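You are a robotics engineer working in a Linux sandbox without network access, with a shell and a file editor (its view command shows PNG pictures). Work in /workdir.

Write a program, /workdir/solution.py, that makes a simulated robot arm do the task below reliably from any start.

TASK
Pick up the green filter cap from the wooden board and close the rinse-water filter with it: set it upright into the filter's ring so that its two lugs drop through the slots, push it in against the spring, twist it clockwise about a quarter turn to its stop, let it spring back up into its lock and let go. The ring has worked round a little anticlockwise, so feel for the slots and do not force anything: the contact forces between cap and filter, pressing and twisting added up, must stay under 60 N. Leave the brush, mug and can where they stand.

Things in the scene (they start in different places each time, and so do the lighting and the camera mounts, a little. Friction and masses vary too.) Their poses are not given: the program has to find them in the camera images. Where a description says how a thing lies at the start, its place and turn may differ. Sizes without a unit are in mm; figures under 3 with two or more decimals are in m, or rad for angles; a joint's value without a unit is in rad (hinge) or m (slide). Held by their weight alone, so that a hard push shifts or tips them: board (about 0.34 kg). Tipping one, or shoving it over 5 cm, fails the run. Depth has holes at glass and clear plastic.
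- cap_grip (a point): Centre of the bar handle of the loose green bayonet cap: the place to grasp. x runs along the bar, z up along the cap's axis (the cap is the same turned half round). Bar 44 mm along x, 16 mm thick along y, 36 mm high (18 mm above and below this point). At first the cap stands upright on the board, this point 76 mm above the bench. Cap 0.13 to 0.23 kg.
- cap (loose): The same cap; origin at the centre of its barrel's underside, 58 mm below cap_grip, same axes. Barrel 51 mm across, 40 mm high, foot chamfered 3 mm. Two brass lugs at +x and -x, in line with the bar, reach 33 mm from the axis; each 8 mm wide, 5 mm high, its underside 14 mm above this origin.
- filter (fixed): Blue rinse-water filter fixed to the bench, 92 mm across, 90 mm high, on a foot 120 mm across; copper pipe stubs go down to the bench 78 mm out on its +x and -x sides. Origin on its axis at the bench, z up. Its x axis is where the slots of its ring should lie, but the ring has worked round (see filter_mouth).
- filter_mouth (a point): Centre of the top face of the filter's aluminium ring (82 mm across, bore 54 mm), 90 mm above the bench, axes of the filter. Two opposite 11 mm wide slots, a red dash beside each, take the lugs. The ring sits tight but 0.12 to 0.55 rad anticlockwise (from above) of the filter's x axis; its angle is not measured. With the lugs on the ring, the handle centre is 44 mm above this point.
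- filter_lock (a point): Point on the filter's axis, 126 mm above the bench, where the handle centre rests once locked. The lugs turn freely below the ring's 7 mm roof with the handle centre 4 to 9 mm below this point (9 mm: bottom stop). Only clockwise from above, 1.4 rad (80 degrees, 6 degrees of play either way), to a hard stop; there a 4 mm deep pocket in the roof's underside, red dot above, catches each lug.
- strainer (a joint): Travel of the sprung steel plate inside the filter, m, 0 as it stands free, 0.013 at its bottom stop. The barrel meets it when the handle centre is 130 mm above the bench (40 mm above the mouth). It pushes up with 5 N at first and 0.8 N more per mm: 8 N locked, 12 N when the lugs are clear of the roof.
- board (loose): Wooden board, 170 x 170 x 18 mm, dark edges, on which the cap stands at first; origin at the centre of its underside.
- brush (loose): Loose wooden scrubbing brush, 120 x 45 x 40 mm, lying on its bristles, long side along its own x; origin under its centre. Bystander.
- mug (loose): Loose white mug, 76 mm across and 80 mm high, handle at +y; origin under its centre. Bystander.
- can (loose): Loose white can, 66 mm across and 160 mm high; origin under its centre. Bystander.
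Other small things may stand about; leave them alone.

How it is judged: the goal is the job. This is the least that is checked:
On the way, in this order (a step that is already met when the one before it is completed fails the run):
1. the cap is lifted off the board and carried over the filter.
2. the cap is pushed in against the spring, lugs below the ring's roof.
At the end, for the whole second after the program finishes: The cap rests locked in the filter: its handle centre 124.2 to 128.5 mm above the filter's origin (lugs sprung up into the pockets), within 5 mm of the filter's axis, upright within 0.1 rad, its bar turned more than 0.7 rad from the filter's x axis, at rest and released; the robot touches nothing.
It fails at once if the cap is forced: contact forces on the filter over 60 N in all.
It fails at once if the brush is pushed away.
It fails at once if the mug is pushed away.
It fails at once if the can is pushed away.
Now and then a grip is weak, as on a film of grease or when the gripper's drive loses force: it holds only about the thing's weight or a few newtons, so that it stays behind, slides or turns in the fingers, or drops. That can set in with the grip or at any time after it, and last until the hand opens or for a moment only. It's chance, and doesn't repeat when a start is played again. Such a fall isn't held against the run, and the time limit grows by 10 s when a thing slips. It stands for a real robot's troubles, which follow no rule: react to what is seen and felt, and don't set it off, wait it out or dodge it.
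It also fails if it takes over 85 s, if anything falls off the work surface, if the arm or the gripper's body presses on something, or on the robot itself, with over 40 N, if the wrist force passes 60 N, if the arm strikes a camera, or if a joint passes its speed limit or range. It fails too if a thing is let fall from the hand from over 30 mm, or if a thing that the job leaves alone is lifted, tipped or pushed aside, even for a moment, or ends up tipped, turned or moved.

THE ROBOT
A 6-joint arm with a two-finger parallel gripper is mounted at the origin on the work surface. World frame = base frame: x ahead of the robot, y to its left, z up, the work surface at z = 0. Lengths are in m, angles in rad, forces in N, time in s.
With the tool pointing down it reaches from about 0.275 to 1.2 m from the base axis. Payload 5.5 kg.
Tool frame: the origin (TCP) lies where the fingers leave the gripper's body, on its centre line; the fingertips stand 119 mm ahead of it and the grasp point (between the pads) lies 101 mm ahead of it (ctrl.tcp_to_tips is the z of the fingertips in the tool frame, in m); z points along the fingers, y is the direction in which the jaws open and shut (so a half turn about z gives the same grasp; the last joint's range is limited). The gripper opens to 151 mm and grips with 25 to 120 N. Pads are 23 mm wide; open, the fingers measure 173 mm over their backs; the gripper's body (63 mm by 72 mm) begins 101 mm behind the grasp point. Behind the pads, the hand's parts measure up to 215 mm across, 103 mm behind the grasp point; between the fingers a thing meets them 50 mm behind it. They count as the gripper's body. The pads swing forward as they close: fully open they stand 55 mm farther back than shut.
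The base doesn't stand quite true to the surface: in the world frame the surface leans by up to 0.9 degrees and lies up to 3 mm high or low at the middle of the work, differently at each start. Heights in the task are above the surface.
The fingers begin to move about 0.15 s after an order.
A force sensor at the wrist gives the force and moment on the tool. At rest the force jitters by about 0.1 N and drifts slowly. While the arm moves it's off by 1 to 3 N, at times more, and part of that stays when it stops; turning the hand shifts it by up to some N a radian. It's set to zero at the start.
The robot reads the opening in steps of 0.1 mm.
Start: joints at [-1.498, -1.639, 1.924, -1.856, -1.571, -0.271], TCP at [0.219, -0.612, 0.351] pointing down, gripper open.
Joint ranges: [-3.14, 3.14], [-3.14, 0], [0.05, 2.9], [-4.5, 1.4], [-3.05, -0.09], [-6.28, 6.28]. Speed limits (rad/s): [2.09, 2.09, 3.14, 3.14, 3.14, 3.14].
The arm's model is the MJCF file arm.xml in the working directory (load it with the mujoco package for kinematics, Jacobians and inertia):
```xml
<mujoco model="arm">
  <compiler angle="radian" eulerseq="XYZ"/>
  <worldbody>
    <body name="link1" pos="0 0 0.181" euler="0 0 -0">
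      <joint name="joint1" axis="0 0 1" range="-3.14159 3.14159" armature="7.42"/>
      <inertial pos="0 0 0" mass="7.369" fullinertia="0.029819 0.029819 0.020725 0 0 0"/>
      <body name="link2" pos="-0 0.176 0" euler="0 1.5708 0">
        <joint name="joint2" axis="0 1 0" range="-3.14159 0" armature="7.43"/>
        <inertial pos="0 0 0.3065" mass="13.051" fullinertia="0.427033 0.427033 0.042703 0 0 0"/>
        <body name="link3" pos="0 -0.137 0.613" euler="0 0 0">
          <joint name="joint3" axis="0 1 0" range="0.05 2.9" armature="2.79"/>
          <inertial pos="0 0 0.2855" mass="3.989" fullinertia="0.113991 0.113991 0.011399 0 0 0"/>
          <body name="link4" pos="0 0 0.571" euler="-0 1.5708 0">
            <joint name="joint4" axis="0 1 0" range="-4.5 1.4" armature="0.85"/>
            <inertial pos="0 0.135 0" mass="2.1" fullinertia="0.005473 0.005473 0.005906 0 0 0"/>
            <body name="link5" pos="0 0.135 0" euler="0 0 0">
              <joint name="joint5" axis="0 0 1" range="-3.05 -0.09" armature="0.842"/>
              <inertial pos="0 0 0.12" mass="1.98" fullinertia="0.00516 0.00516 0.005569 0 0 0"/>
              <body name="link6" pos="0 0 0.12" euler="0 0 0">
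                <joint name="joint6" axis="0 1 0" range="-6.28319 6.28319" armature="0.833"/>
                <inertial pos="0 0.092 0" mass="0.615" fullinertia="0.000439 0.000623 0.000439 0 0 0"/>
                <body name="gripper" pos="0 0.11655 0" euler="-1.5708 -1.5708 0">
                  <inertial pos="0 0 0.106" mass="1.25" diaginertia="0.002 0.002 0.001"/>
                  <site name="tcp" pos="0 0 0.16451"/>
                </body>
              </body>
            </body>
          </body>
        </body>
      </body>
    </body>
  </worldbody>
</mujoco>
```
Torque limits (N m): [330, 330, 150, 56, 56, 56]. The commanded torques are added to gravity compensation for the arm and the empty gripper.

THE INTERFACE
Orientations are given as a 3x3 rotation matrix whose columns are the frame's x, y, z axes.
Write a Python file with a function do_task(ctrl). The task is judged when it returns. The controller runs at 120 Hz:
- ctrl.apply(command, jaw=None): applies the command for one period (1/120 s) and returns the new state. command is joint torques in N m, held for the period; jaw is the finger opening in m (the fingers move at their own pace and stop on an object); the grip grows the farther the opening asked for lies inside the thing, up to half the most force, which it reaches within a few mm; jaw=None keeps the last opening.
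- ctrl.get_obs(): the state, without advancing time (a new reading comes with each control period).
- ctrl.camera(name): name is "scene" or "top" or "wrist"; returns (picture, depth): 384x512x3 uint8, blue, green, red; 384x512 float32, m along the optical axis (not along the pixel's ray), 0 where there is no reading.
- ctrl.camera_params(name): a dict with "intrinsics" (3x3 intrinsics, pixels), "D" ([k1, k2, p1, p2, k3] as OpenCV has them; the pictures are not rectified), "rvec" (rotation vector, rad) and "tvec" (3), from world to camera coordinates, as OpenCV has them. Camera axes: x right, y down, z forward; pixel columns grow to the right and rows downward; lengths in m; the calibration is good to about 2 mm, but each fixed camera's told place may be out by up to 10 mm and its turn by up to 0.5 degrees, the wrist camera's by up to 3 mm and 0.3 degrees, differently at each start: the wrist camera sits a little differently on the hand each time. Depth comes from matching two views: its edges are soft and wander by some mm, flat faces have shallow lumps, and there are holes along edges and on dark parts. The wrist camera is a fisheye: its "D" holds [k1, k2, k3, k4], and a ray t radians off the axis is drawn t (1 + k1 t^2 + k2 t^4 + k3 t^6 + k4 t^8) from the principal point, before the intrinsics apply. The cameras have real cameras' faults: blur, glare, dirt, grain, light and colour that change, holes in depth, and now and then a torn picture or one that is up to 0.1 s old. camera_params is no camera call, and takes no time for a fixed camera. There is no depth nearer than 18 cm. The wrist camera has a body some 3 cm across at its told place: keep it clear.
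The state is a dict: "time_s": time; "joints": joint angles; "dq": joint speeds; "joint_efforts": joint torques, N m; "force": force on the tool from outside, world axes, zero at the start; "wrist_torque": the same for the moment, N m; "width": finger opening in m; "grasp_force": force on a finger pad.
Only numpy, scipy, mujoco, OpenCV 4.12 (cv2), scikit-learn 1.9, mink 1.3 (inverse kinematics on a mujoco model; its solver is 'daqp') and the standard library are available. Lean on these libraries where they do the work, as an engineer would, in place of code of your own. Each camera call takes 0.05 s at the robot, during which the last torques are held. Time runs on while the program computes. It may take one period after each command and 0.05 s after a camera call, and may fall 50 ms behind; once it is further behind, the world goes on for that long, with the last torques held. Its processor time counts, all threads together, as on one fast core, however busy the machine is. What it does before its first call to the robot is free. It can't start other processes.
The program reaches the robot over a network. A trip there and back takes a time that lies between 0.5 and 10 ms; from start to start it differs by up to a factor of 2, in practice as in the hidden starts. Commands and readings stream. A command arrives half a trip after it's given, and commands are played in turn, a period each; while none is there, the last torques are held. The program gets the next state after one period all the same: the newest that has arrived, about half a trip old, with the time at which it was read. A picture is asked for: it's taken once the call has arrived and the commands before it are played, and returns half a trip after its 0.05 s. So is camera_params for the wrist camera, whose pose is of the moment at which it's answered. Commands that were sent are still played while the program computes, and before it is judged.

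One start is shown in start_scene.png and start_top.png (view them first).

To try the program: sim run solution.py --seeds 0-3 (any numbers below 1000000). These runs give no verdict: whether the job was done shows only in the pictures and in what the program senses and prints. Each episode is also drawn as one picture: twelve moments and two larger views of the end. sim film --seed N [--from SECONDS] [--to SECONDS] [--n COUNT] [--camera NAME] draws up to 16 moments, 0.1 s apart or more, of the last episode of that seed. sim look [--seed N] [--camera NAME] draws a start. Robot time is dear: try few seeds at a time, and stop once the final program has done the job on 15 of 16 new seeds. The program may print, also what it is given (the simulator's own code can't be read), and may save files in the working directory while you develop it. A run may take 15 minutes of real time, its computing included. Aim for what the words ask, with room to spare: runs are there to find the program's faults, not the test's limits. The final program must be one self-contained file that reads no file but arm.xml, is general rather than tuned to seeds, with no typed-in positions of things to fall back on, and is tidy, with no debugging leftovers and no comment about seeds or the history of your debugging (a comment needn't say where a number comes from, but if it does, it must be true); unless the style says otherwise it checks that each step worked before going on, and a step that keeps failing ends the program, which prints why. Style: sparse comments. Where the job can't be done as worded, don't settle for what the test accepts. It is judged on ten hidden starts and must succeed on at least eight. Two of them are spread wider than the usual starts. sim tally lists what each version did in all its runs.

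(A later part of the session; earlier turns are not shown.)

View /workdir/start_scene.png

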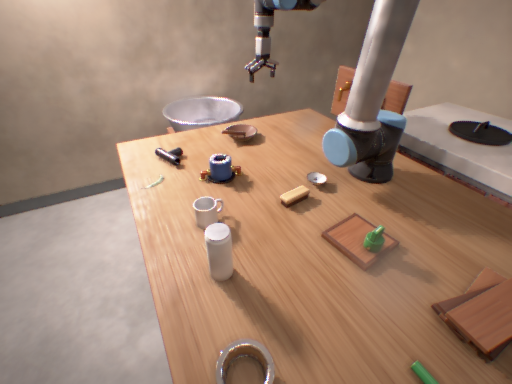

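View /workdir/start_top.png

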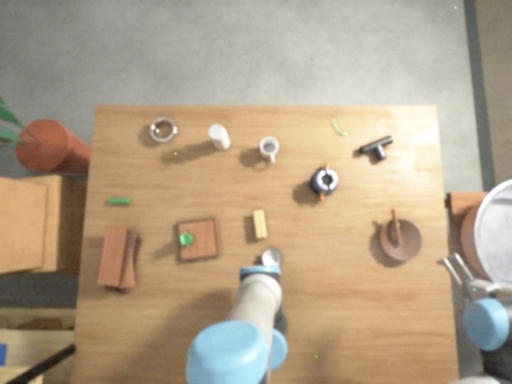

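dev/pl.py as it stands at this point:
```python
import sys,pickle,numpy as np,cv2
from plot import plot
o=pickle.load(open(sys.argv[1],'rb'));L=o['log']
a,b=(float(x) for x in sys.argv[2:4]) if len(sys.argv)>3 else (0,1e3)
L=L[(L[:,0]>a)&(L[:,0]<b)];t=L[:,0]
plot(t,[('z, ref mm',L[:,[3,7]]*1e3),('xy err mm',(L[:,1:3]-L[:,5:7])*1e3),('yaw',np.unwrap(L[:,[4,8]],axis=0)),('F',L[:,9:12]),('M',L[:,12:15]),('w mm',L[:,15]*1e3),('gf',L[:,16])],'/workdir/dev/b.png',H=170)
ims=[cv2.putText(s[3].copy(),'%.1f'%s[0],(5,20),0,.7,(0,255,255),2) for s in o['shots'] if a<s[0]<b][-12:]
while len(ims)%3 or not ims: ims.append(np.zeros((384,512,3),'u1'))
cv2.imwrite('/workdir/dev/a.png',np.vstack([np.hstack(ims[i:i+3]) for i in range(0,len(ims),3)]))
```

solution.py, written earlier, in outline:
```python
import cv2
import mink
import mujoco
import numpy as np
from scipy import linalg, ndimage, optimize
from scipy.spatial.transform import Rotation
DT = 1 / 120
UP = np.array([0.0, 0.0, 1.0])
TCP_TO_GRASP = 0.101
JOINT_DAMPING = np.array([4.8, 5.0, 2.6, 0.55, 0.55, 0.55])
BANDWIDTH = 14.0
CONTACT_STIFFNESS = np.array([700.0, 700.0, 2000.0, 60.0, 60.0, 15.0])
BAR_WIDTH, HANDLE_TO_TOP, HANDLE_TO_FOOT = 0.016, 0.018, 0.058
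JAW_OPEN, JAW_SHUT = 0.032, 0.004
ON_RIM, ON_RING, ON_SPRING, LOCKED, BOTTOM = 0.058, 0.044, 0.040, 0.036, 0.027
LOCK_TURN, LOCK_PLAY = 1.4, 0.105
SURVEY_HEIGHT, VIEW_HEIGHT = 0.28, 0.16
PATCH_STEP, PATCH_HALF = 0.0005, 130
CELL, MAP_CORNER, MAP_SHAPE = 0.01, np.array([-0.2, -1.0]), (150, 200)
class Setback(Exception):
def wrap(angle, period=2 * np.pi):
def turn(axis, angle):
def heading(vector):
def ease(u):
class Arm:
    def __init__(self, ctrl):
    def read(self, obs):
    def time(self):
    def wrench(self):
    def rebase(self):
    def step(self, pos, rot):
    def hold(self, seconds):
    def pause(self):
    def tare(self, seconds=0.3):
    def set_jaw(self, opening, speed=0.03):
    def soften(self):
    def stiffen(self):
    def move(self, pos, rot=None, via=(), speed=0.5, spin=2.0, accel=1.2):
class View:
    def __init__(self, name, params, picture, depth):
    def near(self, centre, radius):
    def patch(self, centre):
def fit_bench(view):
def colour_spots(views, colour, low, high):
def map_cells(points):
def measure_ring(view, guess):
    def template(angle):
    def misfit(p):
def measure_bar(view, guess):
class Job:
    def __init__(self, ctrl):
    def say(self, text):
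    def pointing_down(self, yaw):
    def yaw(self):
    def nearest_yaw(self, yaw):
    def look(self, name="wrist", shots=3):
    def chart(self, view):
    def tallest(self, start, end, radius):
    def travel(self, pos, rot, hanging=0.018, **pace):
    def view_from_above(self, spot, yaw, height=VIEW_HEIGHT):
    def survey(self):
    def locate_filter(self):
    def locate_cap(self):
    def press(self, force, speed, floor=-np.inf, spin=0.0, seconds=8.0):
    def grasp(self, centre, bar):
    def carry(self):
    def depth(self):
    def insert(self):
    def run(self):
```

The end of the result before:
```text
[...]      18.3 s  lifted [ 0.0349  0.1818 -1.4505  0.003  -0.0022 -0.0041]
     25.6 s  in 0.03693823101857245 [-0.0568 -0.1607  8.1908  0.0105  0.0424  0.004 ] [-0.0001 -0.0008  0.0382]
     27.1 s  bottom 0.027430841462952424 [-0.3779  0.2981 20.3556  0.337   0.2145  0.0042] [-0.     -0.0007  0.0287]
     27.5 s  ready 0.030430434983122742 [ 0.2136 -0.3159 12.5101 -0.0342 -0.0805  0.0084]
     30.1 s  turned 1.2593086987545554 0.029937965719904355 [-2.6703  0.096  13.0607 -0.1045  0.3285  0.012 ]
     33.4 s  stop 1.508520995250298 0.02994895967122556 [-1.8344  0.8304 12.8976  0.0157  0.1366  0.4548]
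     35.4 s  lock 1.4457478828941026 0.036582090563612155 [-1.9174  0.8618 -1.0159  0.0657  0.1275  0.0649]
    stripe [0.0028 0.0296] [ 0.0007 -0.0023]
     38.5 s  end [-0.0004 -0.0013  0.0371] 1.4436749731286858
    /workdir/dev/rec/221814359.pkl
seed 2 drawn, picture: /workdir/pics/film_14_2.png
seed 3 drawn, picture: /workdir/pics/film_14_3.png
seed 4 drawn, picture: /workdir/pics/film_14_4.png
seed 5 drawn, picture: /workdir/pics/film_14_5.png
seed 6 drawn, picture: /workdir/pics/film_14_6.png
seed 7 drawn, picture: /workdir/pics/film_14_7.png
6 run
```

```bash
cd /workdir; python dev/pl.py dev/rec/221767680.pkl 15 24; cp dev/a.png dev/a4.png; cp dev/b.png dev/b4.png;  python dev/pl.py dev/rec/221837230.pkl 15.5 24; python -c "
import cv2,numpy as np
cv2.imwrite('dev/a.png',np.vstack([cv2.imread('dev/a4.png'),cv2.imread('dev/a.png')]))"; sim film --seed 4 --from 17 --to 22 --n 12; sim film --seed 6 --from 17 --to 22 --n 12
```

View /workdir/dev/a.png

View /workdir/dev/b4.png

View /workdir/dev/b.png

View /workdir/pics/film_14_4.png

```text
picture: /workdir/pics/part_0_4.png
picture: /workdir/pics/part_1_6.png
```

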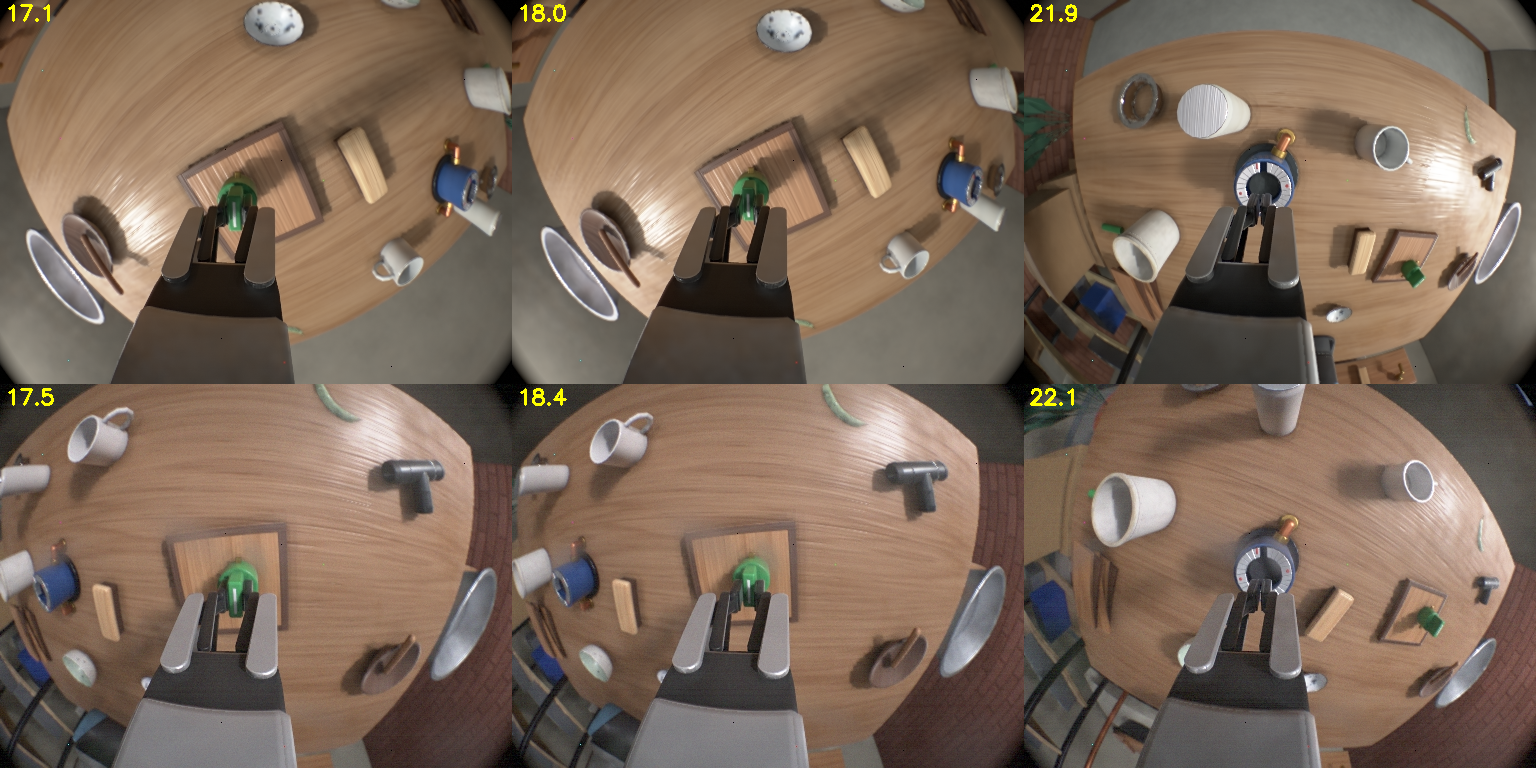

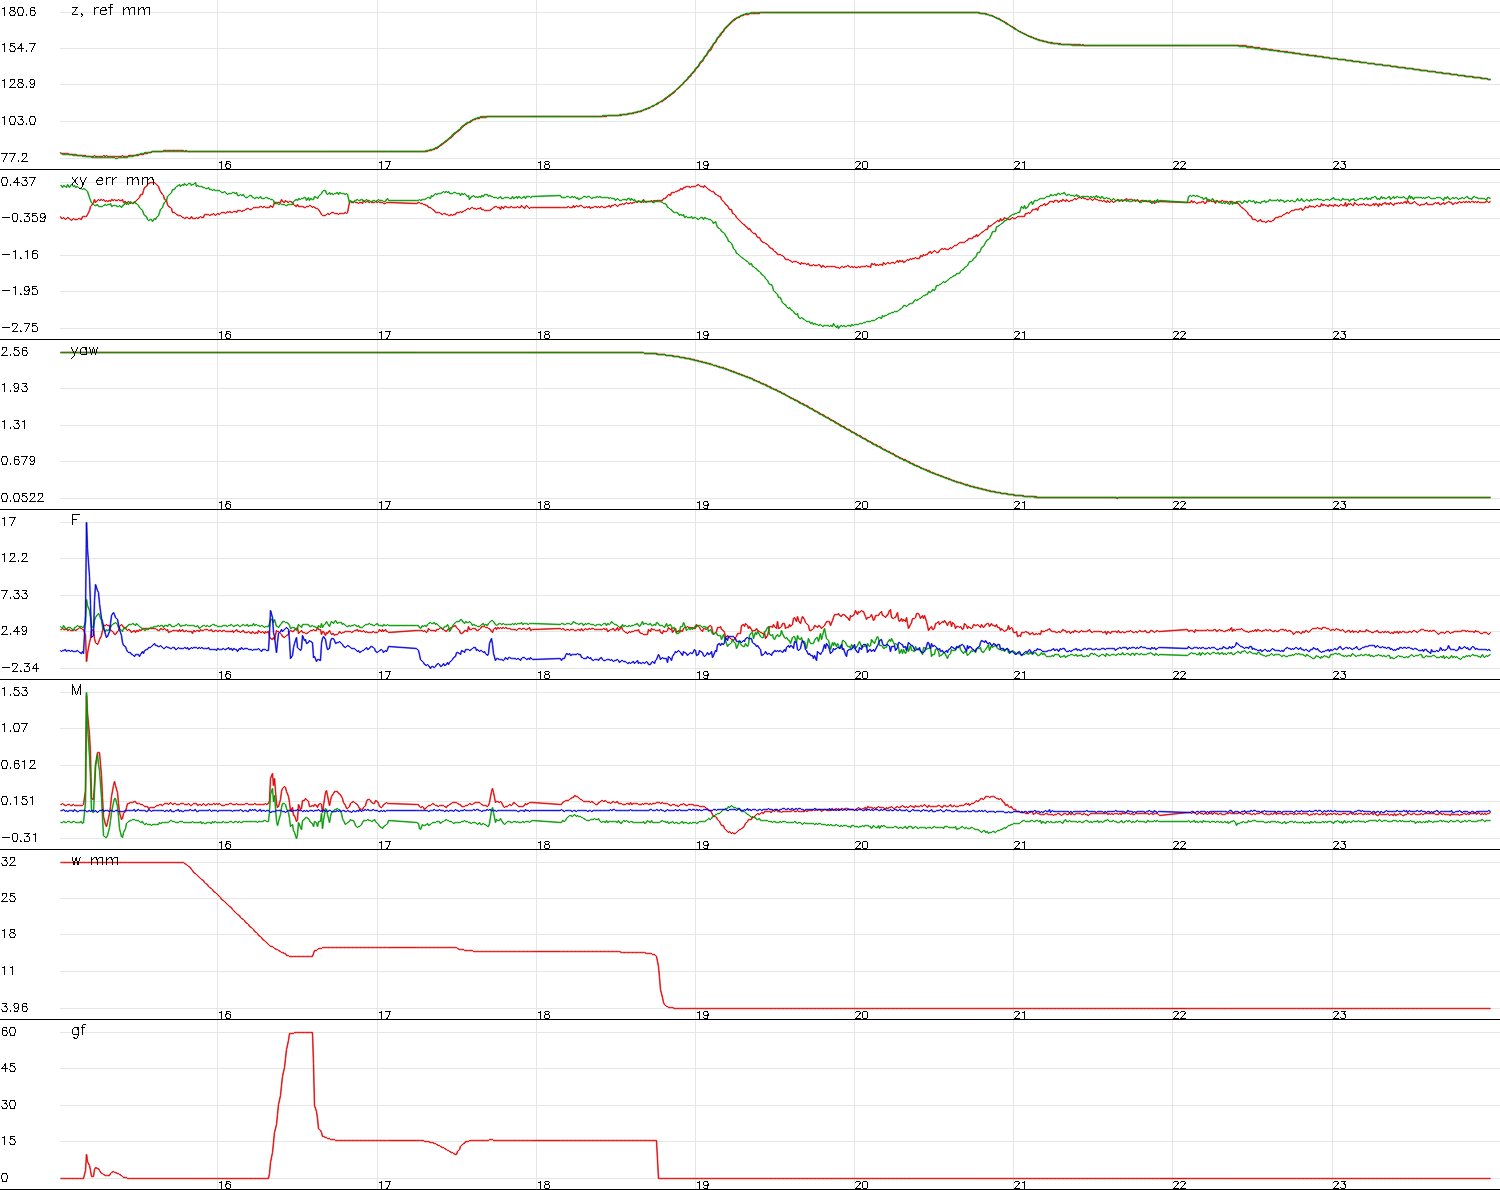

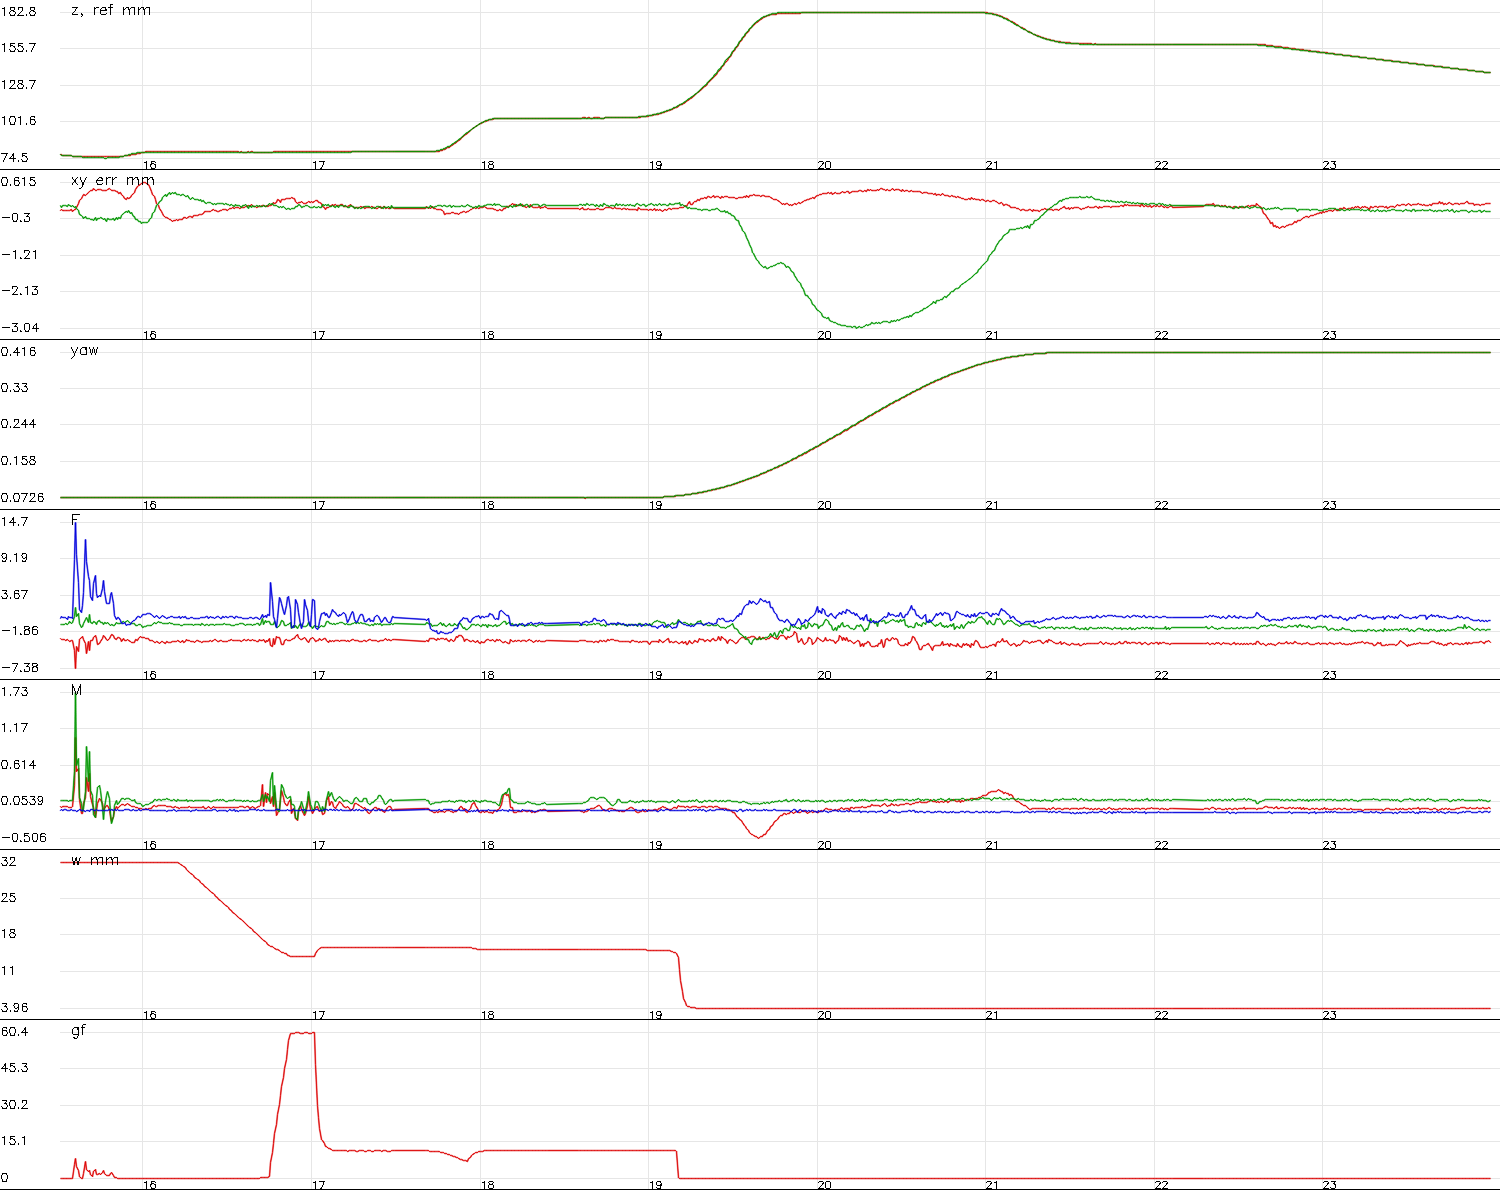

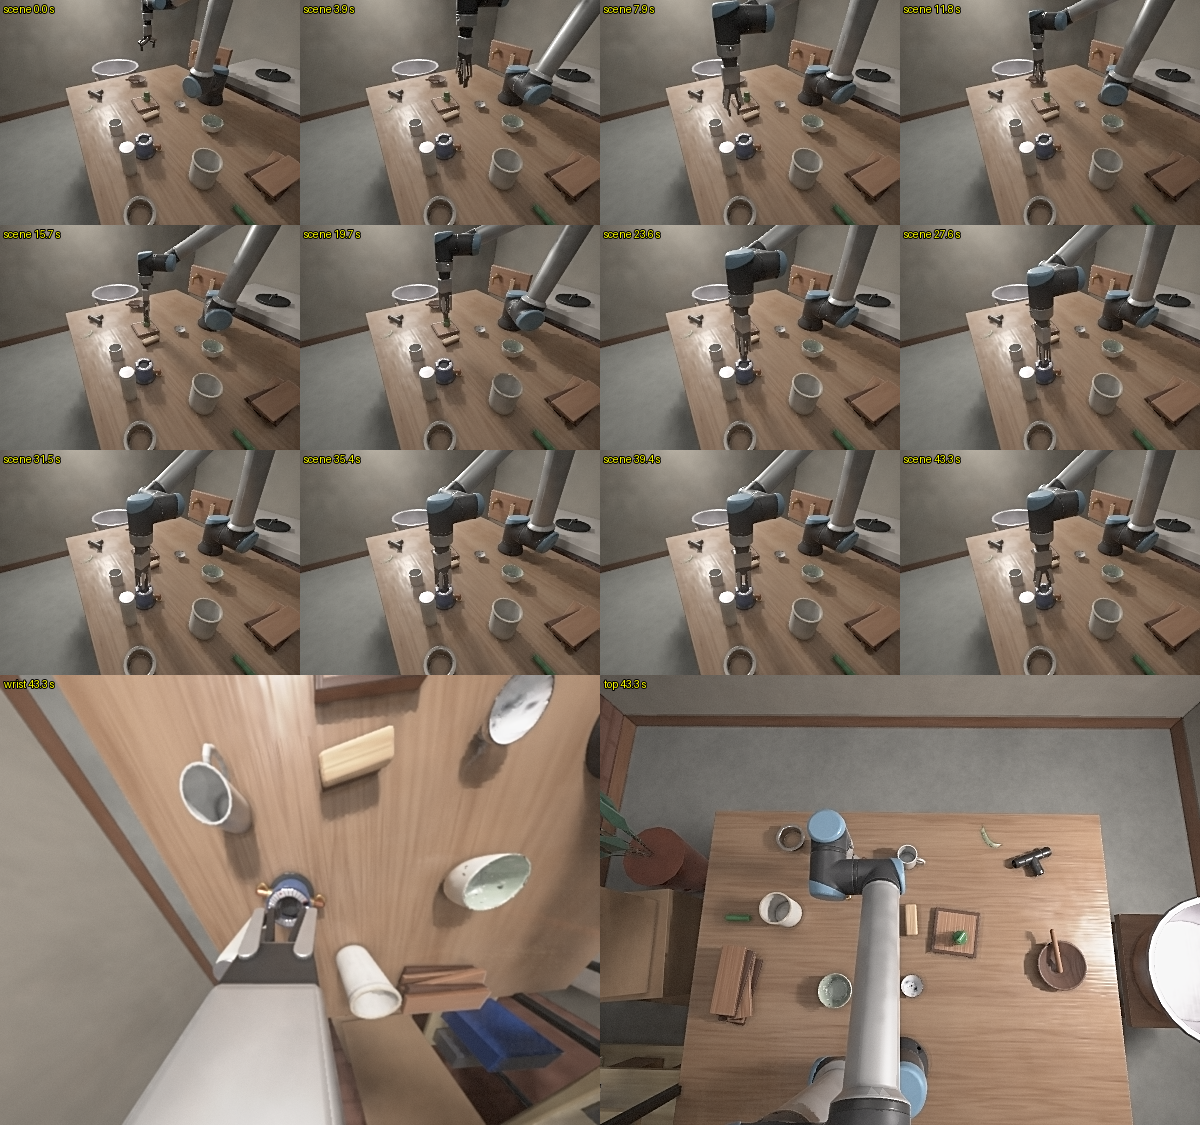

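```bash
cd /workdir; cat > dev/fit.py <<'E'
import sys,pickle,glob,time;sys.path.insert(0,'/workdir')
from solution import *
np.set_printoptions(precision=4,suppress=True,linewidth=180)
def cap_distance(p):
    def box(*e):
        e=np.array(e); return np.linalg.norm(np.maximum(e,0),axis=0)+np.minimum(e.max(axis=0),0)
    x,y,z=p.T
    return np.minimum(box(np.hypot(x,y)-.0255,abs(z+.038)-.02),box(abs(x)-.022,abs(y)-.008,abs(z+.01)-.028))
T=[]
for f in sorted(glob.glob('dev/rec/*.pkl')):
    o=pickle.load(open(f,'rb'))
    if len(o['shots'])<10: continue
    print(f,o['state']['sight_error']);row=[]
    for s in o['shots'][7:11]:
        v=View(*s[1:5]);g=cv2.erode(np.uint8(v.green),np.ones((3,3)))>0
        P=(v.points[g&v.valid]-s[5])@s[6]-o['state']['sight_error'];P=P*[1,-1,-1];P=P[np.linalg.norm(P-[0,0,-.025],axis=1)<.07]
        z=(v.points-s[5])@s[6];c=cv2.applyColorMap(np.uint8(np.clip((z[...,2]+.03)/.1,0,1)*255),cv2.COLORMAP_TURBO);c[~v.valid]=0;c[g&~v.valid]=255
        if len(row)<4: row+= [cv2.resize(x[165:245,200:275],None,fx=3,fy=3,interpolation=0) for x in (s[3],c)]
        if len(P)<30: print(len(P));continue
        t=time.time()
        r=optimize.least_squares(lambda p:cap_distance((P-p[:3])@turn([0,1,0],p[3])),np.zeros(4),loss='soft_l1',f_scale=.001,x_scale=[1e-3]*3+[.03])
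        print('  ',round(s[0],1),len(P),r.x,np.mean(abs(r.fun)<.002).round(2),round(time.time()-t,3))
    T.append(np.hstack(row))
T=T[:6];cv2.imwrite('dev/a.png',np.hstack([np.vstack(T[:3]),np.vstack(T[3:])]))
E
python dev/fit.py
```

View /workdir/dev/a.png

```text
dev/rec/221656322.pkl [-0.0017 -0.0021  0.    ]
   17.7 731 [-0.0006 -0.0002 -0.0021  0.0096] 0.99 0.009
   18.6 731 [-0.0006 -0.0003 -0.0022  0.0051] 0.97 0.008
   22.2 713 [-0.0006 -0.     -0.0021  0.0084] 0.98 0.006
   36.7 684 [-0.0006 -0.0001 -0.002   0.0105] 0.97 0.005
dev/rec/221738859.pkl [0.0018 0.0012 0.    ]
   15.8 696 [-0.0003 -0.0004 -0.0023  0.0008] 0.96 0.006
   16.7 704 [-0.0003 -0.0001 -0.0023 -0.0019] 0.96 0.007
   20.1 559 [-0.0001 -0.0007 -0.0025 -0.0049] 0.98 0.008
   32.9 362 [-0.0005 -0.0012 -0.0027 -0.0161] 0.97 0.009
dev/rec/221739230.pkl [-0.0003  0.0001  0.    ]
   17.1 633 [-0.0008 -0.0013 -0.0013  0.0034] 0.94 0.007
   18.0 649 [-0.001  -0.0013 -0.0013  0.0011] 0.95 0.007
   21.0 595 [-0.0009 -0.0011 -0.0013  0.0102] 0.96 0.007
   34.0 477 [-0.0013 -0.0009 -0.0013  0.0081] 0.95 0.006
dev/rec/221745627.pkl [-0.0024  0.0013  0.    ]
   19.0 542 [ 0.0006  0.0001 -0.0008  0.0016] 1.0 0.006
   19.9 538 [ 0.0005  0.0004 -0.0009 -0.0112] 0.99 0.005
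   24.0 354 [ 0.0005  0.0008 -0.0007  0.0074] 1.0 0.005
   36.9 505 [ 0.0006  0.0001 -0.0008  0.0027] 1.0 0.005
dev/rec/221767680.pkl [-0.0002 -0.0003  0.    ]
   17.1 467 [-0.0005 -0.0013 -0.0037 -0.0031] 0.92 0.007
   18.0 435 [-0.0015 -0.0002 -0.0041  0.1015] 0.48 0.006
0
0
dev/rec/221814359.pkl [-0.0007 -0.0007  0.    ]
   17.4 780 [ 0.0004 -0.0017 -0.0002  0.0075] 0.93 0.006
   18.3 758 [ 0.0004 -0.0013 -0.0002  0.0068] 0.93 0.005
   22.8 628 [ 0.0004 -0.0017 -0.0001  0.0054] 0.94 0.005
   35.6 744 [ 0.0003 -0.0012 -0.0002  0.0083] 0.92 0.006
dev/rec/221837230.pkl [-0.0005  0.0006  0.    ]
   17.5 683 [-0.0007 -0.0006  0.0011  0.0001] 0.98 0.006
   18.4 532 [-0.003   0.0011 -0.0034  0.0058] 0.52 0.007
0
0
```

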